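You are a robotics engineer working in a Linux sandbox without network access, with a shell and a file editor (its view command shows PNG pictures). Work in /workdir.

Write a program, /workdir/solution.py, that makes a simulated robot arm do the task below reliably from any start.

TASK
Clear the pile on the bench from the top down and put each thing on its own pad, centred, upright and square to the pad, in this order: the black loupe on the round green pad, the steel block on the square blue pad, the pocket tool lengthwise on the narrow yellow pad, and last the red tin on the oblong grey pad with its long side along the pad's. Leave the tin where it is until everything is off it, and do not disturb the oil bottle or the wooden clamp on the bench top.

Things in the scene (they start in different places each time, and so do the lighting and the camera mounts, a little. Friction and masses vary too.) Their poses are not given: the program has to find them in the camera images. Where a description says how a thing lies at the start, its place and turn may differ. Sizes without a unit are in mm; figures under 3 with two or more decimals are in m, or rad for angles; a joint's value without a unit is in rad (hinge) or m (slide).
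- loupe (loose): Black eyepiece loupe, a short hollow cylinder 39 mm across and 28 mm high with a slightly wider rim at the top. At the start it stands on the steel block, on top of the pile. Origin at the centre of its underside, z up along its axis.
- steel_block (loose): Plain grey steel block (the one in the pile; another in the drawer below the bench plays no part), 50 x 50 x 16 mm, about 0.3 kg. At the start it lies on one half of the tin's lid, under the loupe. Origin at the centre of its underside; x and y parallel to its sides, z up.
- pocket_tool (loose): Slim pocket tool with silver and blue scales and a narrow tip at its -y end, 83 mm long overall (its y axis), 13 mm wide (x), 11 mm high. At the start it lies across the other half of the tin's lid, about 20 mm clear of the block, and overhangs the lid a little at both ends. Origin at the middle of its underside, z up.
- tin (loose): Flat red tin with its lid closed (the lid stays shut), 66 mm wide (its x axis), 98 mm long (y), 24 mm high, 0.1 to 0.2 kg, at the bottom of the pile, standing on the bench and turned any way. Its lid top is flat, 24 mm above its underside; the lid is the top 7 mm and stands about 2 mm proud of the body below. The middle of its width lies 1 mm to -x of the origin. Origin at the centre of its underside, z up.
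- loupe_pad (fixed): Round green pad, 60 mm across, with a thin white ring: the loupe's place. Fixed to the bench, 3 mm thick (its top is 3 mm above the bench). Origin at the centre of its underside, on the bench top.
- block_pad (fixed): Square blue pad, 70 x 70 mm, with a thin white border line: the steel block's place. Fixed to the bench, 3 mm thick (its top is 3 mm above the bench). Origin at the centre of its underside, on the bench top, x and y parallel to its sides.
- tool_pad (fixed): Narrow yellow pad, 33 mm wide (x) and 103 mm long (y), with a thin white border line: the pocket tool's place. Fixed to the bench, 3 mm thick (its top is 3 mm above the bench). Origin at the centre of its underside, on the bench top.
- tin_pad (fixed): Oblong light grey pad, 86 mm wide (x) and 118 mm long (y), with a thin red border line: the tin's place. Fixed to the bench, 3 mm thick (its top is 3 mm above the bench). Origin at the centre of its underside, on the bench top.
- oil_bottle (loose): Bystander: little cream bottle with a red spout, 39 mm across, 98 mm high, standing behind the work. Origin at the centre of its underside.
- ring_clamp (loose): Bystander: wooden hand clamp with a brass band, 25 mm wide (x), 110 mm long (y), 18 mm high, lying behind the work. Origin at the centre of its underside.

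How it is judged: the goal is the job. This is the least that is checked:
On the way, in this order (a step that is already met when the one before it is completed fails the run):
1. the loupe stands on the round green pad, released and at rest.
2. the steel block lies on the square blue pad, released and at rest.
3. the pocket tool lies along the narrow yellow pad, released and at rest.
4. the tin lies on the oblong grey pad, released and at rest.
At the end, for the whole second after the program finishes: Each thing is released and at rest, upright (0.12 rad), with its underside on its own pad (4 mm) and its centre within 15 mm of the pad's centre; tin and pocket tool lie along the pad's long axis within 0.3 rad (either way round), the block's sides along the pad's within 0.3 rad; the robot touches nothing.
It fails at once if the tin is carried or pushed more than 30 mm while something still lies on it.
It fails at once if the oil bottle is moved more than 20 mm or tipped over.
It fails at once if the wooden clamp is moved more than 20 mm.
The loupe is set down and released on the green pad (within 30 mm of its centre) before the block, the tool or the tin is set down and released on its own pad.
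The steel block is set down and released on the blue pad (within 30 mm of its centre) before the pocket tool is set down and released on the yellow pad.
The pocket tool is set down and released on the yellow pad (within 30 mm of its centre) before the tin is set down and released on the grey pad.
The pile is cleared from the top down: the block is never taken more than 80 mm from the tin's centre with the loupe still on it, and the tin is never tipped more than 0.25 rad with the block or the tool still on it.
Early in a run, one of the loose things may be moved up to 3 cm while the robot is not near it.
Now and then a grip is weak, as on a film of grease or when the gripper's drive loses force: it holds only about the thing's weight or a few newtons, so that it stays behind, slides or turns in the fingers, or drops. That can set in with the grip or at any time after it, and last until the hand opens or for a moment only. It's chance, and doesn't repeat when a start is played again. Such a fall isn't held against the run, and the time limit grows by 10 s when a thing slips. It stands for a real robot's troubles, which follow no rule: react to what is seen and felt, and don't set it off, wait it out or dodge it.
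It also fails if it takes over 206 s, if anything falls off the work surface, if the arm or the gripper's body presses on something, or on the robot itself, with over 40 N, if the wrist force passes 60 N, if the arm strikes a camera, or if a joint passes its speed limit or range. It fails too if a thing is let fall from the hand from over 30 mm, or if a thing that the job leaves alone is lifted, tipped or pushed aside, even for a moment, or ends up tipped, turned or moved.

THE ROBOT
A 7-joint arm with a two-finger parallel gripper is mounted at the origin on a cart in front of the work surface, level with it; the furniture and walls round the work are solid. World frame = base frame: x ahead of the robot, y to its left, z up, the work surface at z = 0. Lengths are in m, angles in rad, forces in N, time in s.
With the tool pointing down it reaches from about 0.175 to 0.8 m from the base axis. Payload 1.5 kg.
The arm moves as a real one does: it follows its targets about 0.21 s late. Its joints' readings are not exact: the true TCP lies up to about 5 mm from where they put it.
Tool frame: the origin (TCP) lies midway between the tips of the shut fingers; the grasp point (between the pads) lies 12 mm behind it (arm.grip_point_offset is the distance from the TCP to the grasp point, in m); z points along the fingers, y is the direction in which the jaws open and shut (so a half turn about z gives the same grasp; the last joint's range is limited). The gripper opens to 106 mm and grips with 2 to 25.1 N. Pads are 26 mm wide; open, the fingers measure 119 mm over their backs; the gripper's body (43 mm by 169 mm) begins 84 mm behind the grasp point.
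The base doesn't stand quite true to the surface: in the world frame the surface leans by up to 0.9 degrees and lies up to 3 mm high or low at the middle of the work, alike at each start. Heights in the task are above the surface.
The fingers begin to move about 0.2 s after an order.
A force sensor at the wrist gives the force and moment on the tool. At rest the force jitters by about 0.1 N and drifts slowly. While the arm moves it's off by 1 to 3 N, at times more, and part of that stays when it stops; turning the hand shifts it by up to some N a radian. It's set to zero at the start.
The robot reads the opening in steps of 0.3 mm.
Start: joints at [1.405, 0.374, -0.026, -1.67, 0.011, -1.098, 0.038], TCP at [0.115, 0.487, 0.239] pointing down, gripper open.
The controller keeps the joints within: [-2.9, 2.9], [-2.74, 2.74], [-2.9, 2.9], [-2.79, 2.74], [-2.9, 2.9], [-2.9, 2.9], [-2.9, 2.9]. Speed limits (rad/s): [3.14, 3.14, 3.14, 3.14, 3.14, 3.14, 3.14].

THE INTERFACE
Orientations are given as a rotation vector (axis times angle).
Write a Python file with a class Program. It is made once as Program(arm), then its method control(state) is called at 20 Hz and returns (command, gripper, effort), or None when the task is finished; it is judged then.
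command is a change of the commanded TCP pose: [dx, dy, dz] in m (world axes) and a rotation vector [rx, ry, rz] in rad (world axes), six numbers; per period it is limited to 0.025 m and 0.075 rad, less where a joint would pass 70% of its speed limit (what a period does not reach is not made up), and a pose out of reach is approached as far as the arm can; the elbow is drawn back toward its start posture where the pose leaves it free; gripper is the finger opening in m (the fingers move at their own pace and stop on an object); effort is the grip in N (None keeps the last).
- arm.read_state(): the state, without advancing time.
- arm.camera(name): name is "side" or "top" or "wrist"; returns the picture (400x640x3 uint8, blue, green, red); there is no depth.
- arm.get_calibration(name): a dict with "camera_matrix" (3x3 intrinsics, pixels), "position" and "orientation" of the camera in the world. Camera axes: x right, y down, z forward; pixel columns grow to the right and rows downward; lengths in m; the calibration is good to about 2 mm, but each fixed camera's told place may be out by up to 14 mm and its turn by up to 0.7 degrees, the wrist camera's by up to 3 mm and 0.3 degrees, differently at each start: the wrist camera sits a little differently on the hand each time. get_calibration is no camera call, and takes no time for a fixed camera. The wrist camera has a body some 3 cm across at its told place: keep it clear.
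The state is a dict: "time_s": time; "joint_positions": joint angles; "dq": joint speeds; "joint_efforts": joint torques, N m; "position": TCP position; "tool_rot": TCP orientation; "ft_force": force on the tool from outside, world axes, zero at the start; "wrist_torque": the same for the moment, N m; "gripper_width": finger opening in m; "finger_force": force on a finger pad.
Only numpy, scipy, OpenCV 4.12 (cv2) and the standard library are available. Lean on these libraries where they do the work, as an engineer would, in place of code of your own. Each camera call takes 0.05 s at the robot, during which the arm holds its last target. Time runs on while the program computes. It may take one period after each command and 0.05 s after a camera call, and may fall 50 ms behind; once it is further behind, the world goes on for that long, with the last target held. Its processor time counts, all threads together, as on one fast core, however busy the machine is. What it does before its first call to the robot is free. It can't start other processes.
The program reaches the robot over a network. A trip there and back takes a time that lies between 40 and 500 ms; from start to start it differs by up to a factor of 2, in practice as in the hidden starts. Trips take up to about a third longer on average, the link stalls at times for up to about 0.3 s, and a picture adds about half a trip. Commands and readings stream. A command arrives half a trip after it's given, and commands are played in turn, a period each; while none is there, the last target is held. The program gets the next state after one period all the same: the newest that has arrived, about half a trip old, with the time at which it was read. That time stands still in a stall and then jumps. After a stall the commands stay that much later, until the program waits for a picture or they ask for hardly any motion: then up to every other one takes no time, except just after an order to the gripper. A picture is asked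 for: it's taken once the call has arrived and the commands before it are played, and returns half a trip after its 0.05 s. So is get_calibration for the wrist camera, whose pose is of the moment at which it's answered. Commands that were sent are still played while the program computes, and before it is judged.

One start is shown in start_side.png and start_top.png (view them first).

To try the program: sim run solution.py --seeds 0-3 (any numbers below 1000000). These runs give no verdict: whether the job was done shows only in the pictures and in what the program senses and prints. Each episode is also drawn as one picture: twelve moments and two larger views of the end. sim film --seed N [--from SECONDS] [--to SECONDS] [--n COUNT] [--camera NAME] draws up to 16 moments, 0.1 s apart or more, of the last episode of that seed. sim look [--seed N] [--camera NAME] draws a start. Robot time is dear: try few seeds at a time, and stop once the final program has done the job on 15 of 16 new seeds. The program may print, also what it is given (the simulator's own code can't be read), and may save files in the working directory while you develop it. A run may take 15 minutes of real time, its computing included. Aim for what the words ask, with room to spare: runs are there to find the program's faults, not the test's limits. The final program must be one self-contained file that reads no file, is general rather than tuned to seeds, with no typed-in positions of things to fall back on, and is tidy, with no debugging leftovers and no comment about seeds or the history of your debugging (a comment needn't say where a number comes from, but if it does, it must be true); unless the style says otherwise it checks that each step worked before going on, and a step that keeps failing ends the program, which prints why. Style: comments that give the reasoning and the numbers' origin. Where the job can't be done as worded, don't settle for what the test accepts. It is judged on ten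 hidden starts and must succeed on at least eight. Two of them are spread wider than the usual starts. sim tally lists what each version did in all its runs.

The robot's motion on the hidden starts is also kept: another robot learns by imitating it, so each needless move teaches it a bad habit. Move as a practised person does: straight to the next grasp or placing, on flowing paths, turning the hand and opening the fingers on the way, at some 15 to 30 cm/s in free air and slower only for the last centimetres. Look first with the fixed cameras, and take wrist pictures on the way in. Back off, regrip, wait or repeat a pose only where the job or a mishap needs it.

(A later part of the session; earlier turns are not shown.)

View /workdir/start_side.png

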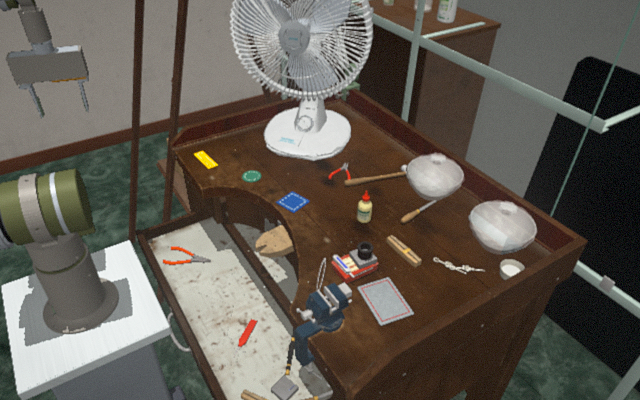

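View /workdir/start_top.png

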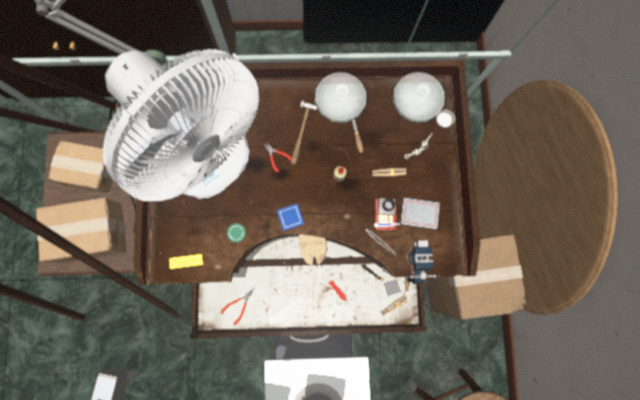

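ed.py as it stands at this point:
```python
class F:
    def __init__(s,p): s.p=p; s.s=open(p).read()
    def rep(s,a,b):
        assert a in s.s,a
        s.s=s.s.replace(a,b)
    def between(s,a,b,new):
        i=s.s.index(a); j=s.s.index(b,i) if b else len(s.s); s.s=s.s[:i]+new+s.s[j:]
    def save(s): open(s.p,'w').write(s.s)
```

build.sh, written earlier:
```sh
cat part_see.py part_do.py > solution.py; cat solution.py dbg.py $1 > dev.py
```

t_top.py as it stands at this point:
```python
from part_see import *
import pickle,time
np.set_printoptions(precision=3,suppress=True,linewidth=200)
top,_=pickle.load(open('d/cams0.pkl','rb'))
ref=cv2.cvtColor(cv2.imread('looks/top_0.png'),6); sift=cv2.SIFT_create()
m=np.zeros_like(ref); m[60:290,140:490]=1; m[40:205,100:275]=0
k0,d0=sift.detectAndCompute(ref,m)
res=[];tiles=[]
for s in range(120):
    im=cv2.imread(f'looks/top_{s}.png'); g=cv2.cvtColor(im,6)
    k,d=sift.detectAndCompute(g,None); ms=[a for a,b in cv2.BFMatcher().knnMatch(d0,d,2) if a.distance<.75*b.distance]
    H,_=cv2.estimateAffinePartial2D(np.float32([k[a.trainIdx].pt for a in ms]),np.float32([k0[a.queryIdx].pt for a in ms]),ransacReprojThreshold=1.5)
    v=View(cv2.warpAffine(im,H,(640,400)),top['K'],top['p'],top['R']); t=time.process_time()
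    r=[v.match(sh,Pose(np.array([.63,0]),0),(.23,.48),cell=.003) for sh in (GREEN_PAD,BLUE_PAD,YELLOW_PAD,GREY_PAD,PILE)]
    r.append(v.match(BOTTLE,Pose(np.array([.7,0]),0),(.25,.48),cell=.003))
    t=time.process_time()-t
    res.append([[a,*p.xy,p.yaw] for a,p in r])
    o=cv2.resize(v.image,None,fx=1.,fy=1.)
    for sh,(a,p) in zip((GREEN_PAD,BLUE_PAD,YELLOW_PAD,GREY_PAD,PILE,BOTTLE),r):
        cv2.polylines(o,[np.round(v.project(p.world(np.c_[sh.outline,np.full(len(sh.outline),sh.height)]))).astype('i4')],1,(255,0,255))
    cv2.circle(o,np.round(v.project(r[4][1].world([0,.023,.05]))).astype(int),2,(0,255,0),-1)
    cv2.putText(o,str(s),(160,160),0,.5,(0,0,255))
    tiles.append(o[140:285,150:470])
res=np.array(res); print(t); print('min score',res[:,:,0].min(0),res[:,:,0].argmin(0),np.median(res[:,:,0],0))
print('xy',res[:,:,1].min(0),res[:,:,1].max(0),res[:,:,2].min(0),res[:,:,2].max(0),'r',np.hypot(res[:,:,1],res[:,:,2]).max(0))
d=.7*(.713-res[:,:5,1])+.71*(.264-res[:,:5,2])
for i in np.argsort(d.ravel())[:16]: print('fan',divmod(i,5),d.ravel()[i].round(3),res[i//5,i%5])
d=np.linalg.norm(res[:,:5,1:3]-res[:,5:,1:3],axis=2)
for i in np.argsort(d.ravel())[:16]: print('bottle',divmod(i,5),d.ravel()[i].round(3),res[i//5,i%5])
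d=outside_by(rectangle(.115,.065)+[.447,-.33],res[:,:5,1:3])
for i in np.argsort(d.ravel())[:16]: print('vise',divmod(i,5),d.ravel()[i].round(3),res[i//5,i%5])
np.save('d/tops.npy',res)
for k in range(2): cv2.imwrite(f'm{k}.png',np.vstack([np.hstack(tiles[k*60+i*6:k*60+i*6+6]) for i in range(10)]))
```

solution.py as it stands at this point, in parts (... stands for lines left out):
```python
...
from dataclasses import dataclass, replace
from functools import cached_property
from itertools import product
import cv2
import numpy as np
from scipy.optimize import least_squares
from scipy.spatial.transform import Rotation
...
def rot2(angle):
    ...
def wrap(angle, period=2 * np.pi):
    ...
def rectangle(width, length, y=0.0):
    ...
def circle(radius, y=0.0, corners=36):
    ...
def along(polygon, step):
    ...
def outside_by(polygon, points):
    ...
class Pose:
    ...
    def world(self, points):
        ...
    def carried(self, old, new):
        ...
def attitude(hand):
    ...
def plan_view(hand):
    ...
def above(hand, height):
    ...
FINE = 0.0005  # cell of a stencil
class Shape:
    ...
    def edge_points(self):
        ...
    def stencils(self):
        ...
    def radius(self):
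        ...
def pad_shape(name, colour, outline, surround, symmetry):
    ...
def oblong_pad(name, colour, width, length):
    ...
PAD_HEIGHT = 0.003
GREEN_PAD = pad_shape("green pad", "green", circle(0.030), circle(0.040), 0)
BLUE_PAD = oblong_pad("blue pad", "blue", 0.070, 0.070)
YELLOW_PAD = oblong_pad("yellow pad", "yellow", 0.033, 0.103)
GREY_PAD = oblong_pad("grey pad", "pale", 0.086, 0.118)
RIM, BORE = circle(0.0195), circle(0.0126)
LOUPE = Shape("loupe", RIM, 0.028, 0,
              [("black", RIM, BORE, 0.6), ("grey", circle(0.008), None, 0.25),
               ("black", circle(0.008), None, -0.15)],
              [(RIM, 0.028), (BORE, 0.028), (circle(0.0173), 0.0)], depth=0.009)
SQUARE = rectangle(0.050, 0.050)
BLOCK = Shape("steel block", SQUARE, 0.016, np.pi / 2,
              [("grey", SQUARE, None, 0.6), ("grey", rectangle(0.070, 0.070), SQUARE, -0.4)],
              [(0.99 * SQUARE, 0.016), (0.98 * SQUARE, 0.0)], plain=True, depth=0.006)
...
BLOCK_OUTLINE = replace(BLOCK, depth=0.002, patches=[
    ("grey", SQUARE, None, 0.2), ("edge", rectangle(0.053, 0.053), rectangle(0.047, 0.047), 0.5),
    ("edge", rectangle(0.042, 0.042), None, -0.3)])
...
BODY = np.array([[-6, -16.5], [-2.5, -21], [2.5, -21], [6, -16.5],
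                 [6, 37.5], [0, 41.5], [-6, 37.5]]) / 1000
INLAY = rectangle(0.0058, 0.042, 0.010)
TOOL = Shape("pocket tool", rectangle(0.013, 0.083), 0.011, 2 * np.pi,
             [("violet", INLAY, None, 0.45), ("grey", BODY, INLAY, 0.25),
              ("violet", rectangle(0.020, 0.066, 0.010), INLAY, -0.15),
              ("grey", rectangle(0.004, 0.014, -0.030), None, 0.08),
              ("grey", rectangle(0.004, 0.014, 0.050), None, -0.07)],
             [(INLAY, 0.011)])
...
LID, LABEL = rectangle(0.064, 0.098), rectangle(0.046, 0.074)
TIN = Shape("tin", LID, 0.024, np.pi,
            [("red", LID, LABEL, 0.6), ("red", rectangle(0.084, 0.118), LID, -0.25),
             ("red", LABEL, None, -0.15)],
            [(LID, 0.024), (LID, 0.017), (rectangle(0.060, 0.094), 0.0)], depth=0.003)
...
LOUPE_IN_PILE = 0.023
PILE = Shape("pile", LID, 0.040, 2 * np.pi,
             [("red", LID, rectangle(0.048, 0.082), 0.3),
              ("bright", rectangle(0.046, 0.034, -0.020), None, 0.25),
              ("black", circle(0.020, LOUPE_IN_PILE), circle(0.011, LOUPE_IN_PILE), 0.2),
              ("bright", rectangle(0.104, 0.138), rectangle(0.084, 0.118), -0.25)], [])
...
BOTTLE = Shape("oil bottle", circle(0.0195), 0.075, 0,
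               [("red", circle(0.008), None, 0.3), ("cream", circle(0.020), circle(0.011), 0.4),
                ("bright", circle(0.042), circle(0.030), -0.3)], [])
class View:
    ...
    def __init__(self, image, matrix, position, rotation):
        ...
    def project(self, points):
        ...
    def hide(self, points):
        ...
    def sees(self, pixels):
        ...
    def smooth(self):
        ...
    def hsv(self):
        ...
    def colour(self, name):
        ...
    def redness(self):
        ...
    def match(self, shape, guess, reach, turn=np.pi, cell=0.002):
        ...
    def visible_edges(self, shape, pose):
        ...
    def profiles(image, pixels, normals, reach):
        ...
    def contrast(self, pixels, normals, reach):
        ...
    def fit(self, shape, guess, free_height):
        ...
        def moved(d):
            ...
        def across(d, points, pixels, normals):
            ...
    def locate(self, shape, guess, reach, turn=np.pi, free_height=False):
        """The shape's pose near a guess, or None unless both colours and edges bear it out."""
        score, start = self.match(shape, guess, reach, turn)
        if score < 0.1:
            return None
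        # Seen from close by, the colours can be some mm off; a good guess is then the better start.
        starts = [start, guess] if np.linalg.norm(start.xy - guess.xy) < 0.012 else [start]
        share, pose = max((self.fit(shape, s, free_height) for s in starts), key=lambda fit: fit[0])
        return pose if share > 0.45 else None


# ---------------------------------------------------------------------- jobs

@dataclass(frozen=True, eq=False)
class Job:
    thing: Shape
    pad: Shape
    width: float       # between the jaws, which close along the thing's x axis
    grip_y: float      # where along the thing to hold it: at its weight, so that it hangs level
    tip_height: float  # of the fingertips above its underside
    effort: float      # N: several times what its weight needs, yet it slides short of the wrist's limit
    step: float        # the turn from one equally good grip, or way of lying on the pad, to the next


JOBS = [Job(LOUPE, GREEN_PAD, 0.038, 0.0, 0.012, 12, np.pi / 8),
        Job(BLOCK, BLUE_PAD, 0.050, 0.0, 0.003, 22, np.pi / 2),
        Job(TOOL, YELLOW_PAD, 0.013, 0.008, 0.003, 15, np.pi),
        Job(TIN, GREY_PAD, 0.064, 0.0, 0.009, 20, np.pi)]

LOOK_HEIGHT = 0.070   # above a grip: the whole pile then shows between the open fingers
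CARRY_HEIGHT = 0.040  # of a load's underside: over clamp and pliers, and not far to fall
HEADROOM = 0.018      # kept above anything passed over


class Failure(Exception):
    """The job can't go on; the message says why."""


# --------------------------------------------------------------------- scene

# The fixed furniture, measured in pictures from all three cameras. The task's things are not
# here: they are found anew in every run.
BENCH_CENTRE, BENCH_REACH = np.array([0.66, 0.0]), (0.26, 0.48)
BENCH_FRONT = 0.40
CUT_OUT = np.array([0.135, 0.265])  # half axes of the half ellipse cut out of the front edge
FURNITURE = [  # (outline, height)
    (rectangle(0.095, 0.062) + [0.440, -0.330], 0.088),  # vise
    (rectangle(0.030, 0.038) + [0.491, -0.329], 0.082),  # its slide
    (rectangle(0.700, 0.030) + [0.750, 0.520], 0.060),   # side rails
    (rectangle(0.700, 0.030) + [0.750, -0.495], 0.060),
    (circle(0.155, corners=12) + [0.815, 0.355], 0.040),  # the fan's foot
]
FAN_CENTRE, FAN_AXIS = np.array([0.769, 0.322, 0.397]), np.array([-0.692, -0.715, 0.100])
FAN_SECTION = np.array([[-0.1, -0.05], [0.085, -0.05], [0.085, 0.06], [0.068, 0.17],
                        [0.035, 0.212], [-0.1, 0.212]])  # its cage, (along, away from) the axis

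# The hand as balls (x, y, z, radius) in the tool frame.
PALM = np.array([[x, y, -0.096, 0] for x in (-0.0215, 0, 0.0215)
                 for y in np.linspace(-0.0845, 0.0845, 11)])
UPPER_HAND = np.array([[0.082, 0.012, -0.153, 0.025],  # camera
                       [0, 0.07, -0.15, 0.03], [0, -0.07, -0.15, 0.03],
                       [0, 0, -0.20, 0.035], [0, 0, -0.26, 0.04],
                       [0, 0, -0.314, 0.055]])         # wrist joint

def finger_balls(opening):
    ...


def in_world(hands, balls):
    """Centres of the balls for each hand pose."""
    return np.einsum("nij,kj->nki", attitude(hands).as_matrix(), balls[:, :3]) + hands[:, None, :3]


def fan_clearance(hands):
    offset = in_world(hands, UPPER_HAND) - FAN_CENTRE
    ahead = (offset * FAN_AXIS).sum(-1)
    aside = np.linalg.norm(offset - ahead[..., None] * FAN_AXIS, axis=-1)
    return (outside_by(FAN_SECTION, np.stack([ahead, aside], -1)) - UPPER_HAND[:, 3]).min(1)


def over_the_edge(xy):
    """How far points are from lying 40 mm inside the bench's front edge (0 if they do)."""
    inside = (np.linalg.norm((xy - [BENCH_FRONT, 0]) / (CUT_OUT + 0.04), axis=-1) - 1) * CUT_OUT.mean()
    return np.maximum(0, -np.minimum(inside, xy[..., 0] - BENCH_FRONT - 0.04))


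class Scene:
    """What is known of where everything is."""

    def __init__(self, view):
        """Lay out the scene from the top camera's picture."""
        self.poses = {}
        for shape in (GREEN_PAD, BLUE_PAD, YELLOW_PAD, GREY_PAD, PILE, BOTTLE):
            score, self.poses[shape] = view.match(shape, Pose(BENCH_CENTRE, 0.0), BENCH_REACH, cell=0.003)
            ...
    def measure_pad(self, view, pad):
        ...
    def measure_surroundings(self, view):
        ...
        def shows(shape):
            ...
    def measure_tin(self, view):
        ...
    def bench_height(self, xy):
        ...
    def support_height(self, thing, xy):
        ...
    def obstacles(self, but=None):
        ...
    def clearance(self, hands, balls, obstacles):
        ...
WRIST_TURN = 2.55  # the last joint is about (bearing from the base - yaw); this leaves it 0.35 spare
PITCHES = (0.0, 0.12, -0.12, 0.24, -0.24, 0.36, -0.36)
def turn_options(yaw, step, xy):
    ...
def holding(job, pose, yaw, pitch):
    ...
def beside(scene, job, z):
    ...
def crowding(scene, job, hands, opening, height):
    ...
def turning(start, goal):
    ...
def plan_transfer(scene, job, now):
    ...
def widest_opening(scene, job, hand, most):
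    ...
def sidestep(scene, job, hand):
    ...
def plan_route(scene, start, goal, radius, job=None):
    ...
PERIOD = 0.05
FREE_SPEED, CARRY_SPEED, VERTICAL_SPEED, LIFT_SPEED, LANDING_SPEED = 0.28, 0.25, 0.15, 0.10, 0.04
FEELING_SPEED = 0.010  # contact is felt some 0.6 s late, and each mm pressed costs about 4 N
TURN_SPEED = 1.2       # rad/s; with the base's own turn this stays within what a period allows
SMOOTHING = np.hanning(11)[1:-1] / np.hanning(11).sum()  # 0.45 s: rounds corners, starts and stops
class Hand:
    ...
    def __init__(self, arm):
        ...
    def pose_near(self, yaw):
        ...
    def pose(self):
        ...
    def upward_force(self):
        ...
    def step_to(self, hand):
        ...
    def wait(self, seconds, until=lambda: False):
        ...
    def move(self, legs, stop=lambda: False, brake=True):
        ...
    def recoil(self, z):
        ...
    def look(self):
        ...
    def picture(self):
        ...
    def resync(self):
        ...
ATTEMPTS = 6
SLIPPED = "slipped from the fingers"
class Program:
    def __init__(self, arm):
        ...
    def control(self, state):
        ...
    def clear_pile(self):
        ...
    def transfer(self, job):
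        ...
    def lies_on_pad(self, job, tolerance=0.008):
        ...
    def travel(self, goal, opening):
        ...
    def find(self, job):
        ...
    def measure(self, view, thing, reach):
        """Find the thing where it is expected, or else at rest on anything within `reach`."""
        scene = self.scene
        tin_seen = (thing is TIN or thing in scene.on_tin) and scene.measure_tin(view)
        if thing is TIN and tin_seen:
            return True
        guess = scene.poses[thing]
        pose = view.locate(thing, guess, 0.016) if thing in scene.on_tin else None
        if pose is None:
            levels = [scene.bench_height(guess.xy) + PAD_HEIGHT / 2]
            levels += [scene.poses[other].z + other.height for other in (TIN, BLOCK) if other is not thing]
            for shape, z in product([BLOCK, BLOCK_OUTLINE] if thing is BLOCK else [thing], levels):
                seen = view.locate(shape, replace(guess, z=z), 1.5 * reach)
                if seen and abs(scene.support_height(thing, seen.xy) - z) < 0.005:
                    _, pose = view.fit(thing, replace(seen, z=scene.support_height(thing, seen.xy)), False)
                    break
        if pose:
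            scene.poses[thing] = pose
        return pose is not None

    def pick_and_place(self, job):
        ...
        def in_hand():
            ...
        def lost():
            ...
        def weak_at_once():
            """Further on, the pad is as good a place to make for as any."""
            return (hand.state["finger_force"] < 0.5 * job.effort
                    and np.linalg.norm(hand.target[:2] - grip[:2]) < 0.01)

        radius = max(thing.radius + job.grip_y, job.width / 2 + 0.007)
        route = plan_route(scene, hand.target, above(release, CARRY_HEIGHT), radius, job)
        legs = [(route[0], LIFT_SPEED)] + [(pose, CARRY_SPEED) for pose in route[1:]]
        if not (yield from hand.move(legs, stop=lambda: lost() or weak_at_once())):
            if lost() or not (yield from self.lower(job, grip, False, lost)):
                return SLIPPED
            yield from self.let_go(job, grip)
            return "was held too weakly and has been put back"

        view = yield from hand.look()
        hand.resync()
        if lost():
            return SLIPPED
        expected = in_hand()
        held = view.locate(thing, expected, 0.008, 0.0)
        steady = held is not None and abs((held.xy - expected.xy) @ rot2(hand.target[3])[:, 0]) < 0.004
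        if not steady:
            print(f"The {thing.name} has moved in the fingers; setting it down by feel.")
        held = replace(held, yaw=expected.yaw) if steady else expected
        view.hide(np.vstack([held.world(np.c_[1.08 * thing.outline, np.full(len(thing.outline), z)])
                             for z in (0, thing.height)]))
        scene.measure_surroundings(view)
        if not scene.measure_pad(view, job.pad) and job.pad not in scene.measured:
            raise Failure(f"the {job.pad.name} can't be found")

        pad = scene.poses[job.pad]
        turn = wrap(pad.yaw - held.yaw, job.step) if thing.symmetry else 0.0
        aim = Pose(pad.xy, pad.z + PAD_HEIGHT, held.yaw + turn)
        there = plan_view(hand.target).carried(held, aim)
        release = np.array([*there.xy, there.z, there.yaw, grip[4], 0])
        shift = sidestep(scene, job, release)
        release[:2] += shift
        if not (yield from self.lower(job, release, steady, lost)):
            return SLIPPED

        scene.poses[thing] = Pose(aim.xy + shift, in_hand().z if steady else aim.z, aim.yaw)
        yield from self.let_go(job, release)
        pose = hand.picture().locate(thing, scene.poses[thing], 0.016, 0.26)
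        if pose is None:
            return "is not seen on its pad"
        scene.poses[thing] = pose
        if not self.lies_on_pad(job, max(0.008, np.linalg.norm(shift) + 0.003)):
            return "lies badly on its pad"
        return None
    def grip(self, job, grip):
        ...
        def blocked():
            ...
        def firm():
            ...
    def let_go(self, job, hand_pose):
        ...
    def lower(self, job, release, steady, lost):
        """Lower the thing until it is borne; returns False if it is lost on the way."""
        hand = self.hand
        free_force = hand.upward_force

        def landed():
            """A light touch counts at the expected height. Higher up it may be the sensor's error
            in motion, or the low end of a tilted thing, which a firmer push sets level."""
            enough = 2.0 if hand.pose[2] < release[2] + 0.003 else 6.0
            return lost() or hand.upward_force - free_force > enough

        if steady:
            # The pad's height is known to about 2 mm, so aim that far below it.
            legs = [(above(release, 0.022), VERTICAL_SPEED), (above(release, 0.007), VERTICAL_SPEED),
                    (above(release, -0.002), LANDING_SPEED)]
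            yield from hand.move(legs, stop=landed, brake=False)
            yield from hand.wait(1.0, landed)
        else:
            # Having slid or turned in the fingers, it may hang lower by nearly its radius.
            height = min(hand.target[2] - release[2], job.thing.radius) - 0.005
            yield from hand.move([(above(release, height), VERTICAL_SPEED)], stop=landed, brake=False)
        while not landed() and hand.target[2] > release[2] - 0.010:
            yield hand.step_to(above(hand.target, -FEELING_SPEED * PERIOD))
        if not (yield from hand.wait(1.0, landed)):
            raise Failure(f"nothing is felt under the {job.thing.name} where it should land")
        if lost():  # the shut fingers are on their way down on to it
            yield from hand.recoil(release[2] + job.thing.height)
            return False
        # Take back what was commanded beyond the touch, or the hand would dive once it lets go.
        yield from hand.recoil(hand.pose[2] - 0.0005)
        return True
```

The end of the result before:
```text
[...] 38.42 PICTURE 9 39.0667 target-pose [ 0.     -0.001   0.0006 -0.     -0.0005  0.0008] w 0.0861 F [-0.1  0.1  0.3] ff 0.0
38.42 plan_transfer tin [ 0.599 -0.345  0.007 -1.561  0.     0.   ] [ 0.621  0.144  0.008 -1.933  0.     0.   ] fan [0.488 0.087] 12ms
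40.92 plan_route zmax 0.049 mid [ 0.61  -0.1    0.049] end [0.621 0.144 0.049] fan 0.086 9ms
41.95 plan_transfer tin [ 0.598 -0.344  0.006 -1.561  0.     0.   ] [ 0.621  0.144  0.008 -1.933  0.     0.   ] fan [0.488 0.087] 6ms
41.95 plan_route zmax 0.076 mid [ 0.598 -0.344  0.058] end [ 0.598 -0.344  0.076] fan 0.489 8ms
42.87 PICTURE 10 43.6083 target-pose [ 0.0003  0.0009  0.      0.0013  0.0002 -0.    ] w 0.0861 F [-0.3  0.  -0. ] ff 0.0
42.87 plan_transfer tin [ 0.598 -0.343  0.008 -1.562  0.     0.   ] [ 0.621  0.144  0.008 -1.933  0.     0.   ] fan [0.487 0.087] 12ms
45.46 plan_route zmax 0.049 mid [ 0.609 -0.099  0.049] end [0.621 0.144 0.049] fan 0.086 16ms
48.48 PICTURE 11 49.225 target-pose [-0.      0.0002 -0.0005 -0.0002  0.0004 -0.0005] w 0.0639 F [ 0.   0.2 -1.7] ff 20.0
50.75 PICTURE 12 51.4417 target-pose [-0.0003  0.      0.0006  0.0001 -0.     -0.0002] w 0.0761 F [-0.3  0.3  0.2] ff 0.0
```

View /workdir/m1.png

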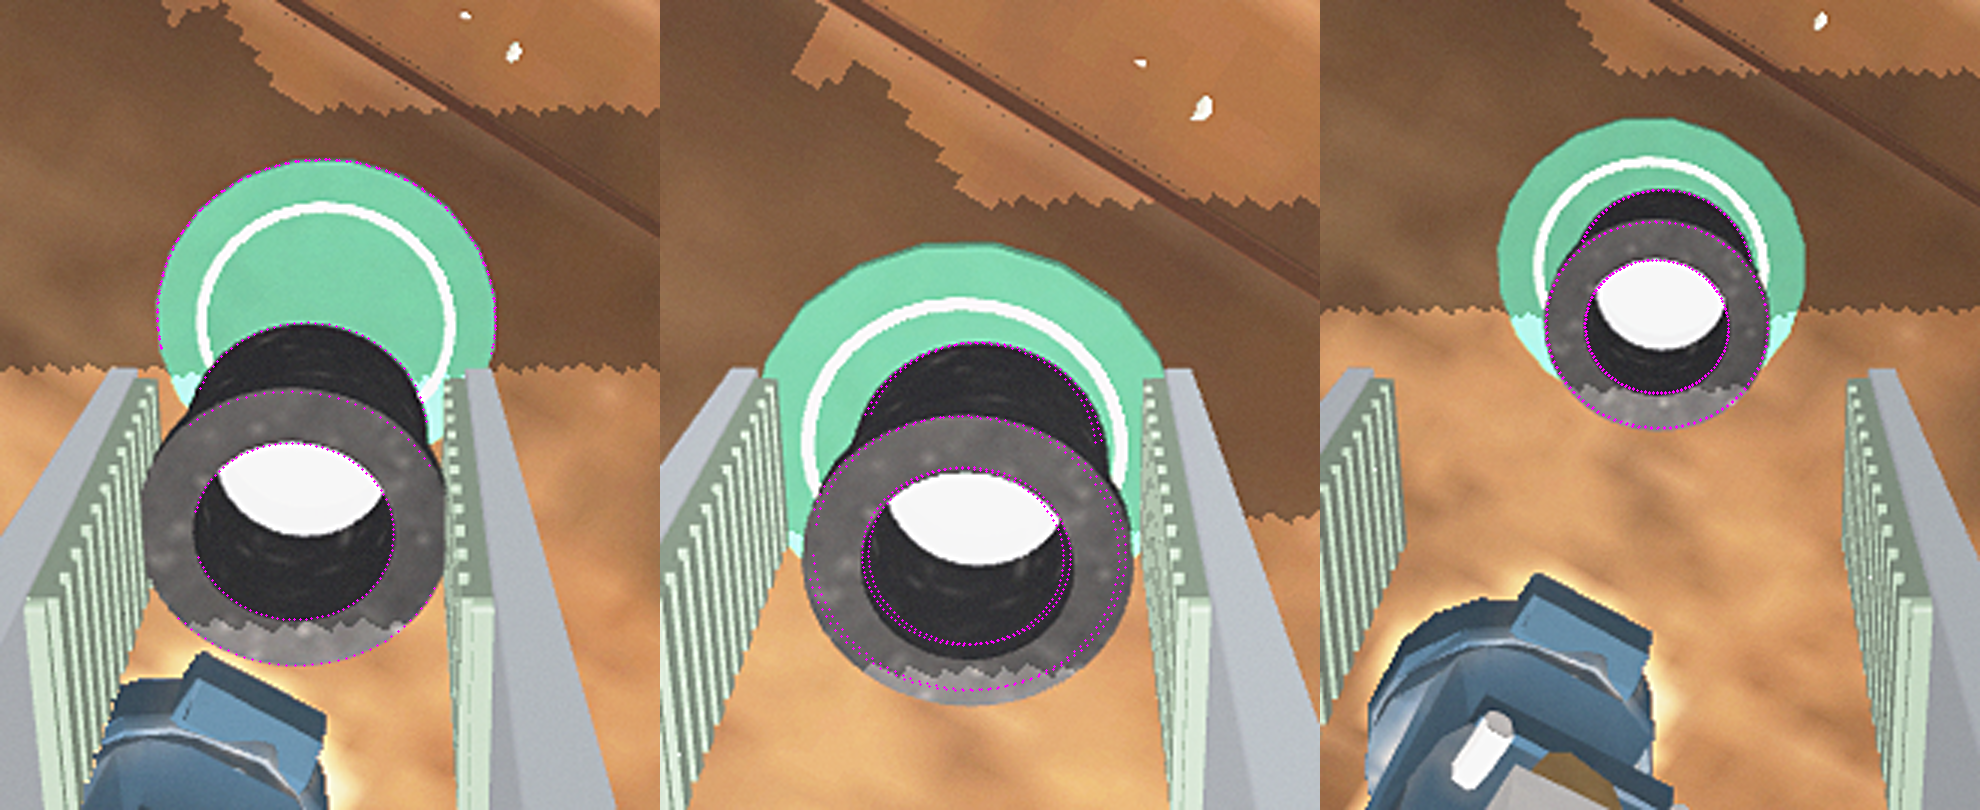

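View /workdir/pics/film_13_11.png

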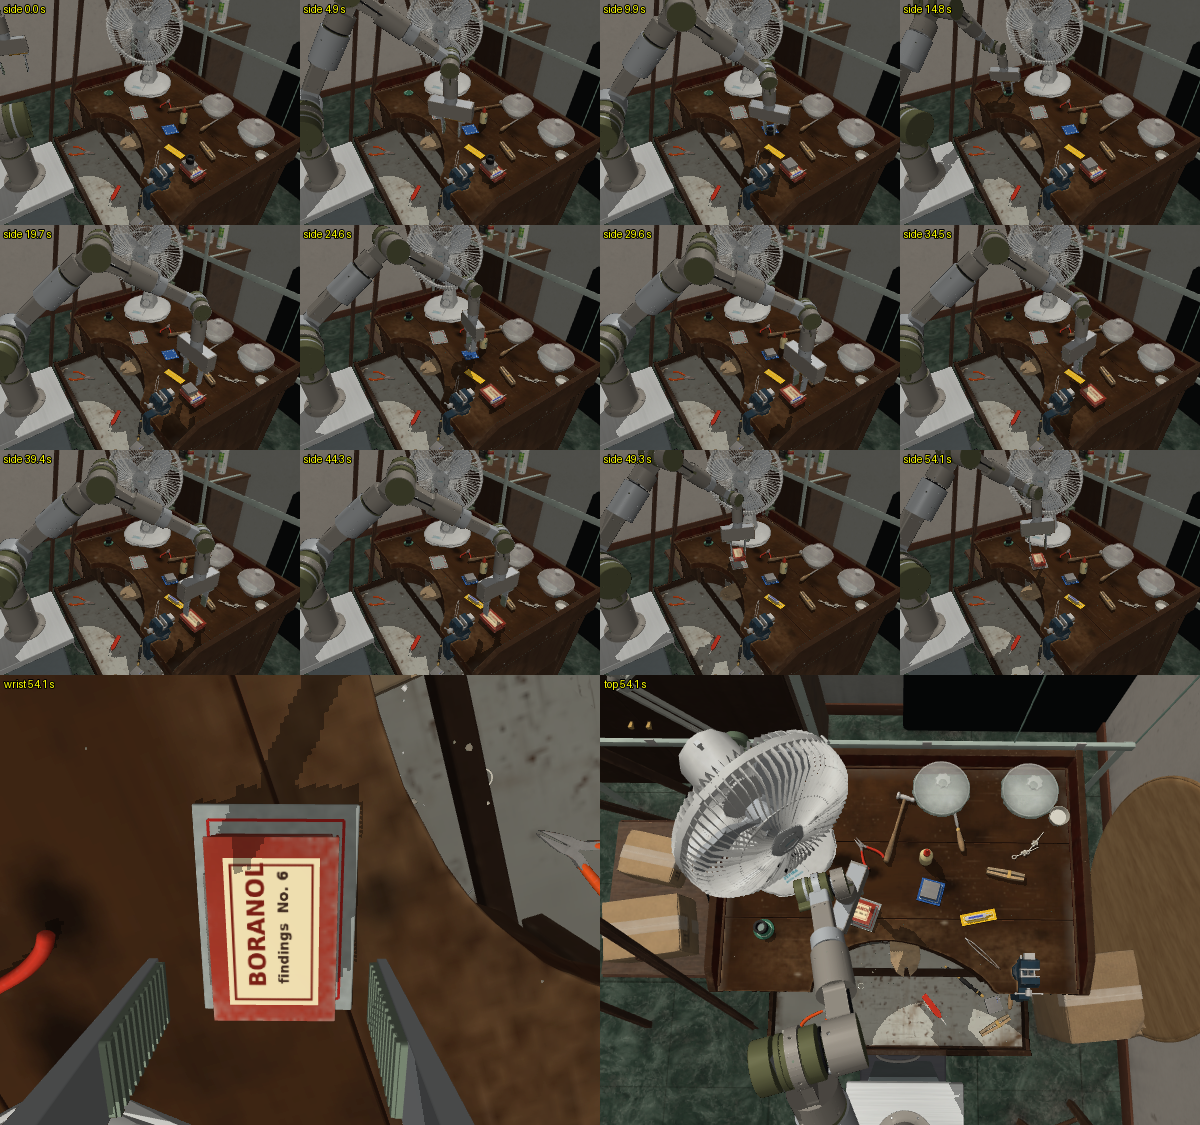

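```bash
cd /workdir; python3 - <<'E'
from ed import F
f=F('part_do.py')
f.rep("in_hand().z if steady else aim.z, aim.yaw)","aim.z, aim.yaw)")
f.rep("scene.poses[thing] = Pose(aim.xy + shift, aim.z, aim.yaw)","scene.poses[thing] = replace(aim, xy=aim.xy + shift)")
f.rep("scene.poses[thing], 0.016, 0.26)","scene.poses[thing], 0.016, 0.26, free_height=True)")
f.rep("        scene.poses[thing] = pose\n        if not self.lies","        scene.poses[thing] = replace(pose, z=aim.z)\n        if not self.lies")
f.rep("release[2] - 0.010:","release[2] - 0.007:")
f.rep('''        if not (yield from hand.wait(1.0, landed)):
            raise Failure(f"nothing is felt under the {job.thing.name} where it should land")
''','''        # A weak grip lets it ride up unfelt; the picture after the release has the last word.
        yield from hand.wait(0.7, landed)
''')
f.rep('''                       [0, 0, -0.20, 0.035], [0, 0, -0.26, 0.04],
                       [0, 0, -0.314, 0.055]])         # wrist joint
''','''                       [0, 0, -0.20, 0.035], [0, 0, -0.26, 0.035],
                       [0, 0, -0.314, 0.045]])         # wrist joint
''')
f.between("def fan_clearance","def over_the_edge",'''def fan_clearance(hands):
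    """The gap between the fan's cage and the hand or wrist, for each hand pose."""
    centres = in_world(hands, UPPER_HAND)
    # The wrist's housing reaches 0.1 m out to the left, square to both hand and forearm.
    # The forearm comes from the base, sloping down by about 30 degrees.
    forearm = np.c_[hands[:, :2], -0.6 * np.linalg.norm(hands[:, :2], axis=1)]
    left = np.cross(centres[:, -1] - hands[:, :3], forearm)
    housing = centres[:, -1] + 0.068 * left / np.linalg.norm(left, axis=1, keepdims=True)
    offset = np.concatenate([centres, housing[:, None]], axis=1) - FAN_CENTRE
    ahead = (offset * FAN_AXIS).sum(-1)
    aside = np.linalg.norm(offset - ahead[..., None] * FAN_AXIS, axis=-1)
    radii = np.r_[UPPER_HAND[:, 3], UPPER_HAND[-1, 3]]
    return (outside_by(FAN_SECTION, np.stack([ahead, aside], -1)) - radii).min(1)


''')
f.save()
E
cat > t_plan.py <<'E'
from solution import *
np.set_printoptions(precision=3,suppress=True,linewidth=200)
res=np.load('d/tops.npy')
class V:
    def __init__(s,r): s.r=iter(r)
    def match(s,*a,**k): r=next(s.r); return 1,Pose(r[1:3],0.,r[3])
import collections; C=collections.Counter(); im=np.full((1000,2000,3),255,'u1')
for seed,r in enumerate(res):
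    sc=Scene(V(r)); now=np.array([.115,.487,.239,1.338,0,0])
    for job in JOBS:
        g,rel=plan_transfer(sc,job,now); C[abs(g[4])]+=1
        r1=plan_route(sc,now,above(g,LOOK_HEIGHT),job.width/2+.018)
        r2=plan_route(sc,g,above(rel,CARRY_HEIGHT),max(job.thing.radius+job.grip_y,job.width/2+.007),job)
        sh=sidestep(sc,job,rel); rel[:2]+=sh
        balls=lambda o:np.vstack([finger_balls(o),PALM,UPPER_HAND[:1]])
        cg=sc.clearance(g[None],balls(widest_opening(sc,job,g,.01)),beside(sc,job,g[2]-job.tip_height))[0]
        cr=sc.clearance(rel[None],balls(widest_opening(sc,job,rel,.006)),beside(sc,job,rel[2]-job.tip_height))[0]
        fan=[fan_clearance(x).min() for x in (r1,g[None],r2,rel[None])]
        q7=max(np.abs(np.arctan2(x[:,1],x[:,0])-x[:,3]).max() for x in (r1,r2))
        if min(fan)<.012 or min(cg,cr)<.003 or sh.any() or q7>2.6: print(seed,job.thing.name,'pitch',g[4],'fan',np.array(fan),'gap',np.array([cg,cr]),sh,'q7',q7.round(2),g[:2],rel[:2],'z',r2[-1,2].round(3))
        if seed<40: cv2.polylines(im,[np.c_[(.5-r2[:,1])*2000,(.85-r2[:,0])*2000].astype('i4')],0,(255*(r2[:,2].max()<.09),0,255*(r2[:,2].max()>=.09)))
        sc.poses[job.thing]=Pose(sc.poses[job.pad].xy,.003,sc.poses[job.pad].yaw); now=rel
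print(C)
cv2.ellipse(im,(1000,900),(530,270),0,180,360,(0,0,0),2)
for o,h in FURNITURE: cv2.polylines(im,[np.c_[(.5-o[:,1])*2000,(.85-o[:,0])*2000].astype('i4')],1,(0,120,0),2)
cv2.imwrite('m0.png',im[::1])
E
cat > drop.py <<'E'
_Q=Program
class Program(_Q):
    done=None; left=0
    def control(s,st):
        r=_Q.control(s,st)
        if r is None: return r
        if s.done is None: s.done={}; s.rng=np.random.default_rng(int(s.scene.poses[GREEN_PAD].xy.sum()*1e3)+1000)
        h=s.hand
        job=next((j for j in JOBS if j.effort==h.effort),None)
        if r[1]==0 and st['finger_force']>5:
            d=s.done.setdefault(job,dict(p=h.target[:2].copy(),at=s.rng.choice([.025,.05,s.rng.uniform(.06,.8*max(.1,np.linalg.norm(h.target[:2]-s.scene.poses[job.pad].xy)))],p=[.2,.2,.6]),did=False))
            if not d['did'] and np.linalg.norm(h.target[:2]-d['p'])>d['at']:
                d['did']=True; s.left=4; s.w=st['gripper_width']+.004; print('FORCED DROP',job.thing.name,round(d['at'],3),st['time_s'])
        if s.left: s.left-=1; return r[0],s.w,r[2]
        return r
E
sh build.sh drop.py; python3 t_plan.py; sim run dev.py --seeds 3-6
```

View /workdir/m0.png

```text
seed 3: ran (15.73 s, 0.31 s of it while the program computed)
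  peaks (forces smoothed over 0.04 s; joint_speed as a share of its limit): {'wrist_N': 0.97, 'joint_speed': 0.25}
  printed:
    FORCED DROP loupe 0.21 8.95
    The loupe slipped from the fingers; looking for it again.
    Stopped: the loupe can't be found.
    /workdir/d/run_1799222503.622_3913.pkl
seed 4: ran (13.95 s, 0.31 s of it while the program computed)
  peaks (forces smoothed over 0.04 s; joint_speed as a share of its limit): {'wrist_N': 1.32, 'joint_speed': 0.2}
  printed:
    FORCED DROP loupe 0.169 7.9833
    The loupe slipped from the fingers; looking for it again.
    Stopped: the loupe can't be found.
    /workdir/d/run_1799222504.531_3908.pkl
seed 5: ran (45.63 s, 0.99 s of it while the program computed)
  peaks (forces smoothed over 0.04 s; joint_speed as a share of its limit): {'wrist_N': 7.18, 'joint_speed': 0.3}
  printed:
    FORCED DROP loupe 0.172 7.55
    The loupe slipped from the fingers; looking for it again.
    FORCED DROP steel block 0.08 22.7667
    The steel block slipped from the fingers; looking for it again.
    FORCED DROP pocket tool 0.264 38.5667
    The pocket tool slipped from the fingers; looking for it again.
    Stopped: the pocket tool can't be found.
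    /workdir/d/run_1799222603.136_3910.pkl
seed 6: ran (15.07 s, 0.36 s of it while the program computed)
  peaks (forces smoothed over 0.04 s; joint_speed as a share of its limit): {'wrist_N': 2.19, 'joint_speed': 0.24}
  printed:
    FORCED DROP loupe 0.05 8.45
    The loupe slipped from the fingers; looking for it again.
    Stopped: the loupe can't be found.
    /workdir/d/run_1799222504.670_3909.pkl
seed 3 drawn, picture: /workdir/pics/film_17_3.png
seed 4 drawn, picture: /workdir/pics/film_17_4.png
seed 5 drawn, picture: /workdir/pics/film_17_5.png
seed 6 drawn, picture: /workdir/pics/film_17_6.png
4 run
Traceback (most recent call last):
  File "/workdir/t_plan.py", line 21, in <module>
    if seed<40: cv2.polylines(im,[np.c_[(.5-r2[:,1])*2000,(.85-r2[:,0])*2000].astype('i4')],0,(255*(r2[:,2].max()<.09),0,255*(r2[:,2].max()>=.09)))
                ~~~~~~~~~~~~~^^^^^^^^^^^^^^^^^^^^^^^^^^^^^^^^^^^^^^^^^^^^^^^^^^^^^^^^^^^^^^^^^^^^^^^^^^^^^^^^^^^^^^^^^^^^^^^^^^^^^^^^^^^^^^^^^^^^^^
cv2.error: OpenCV(4.12.0) :-1: error: (-5:Bad argument) in function 'polylines'
> Overload resolution failed:
>  - Scalar value for argument 'color' is not numeric
>  - Scalar value for argument 'color' is not numeric
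```

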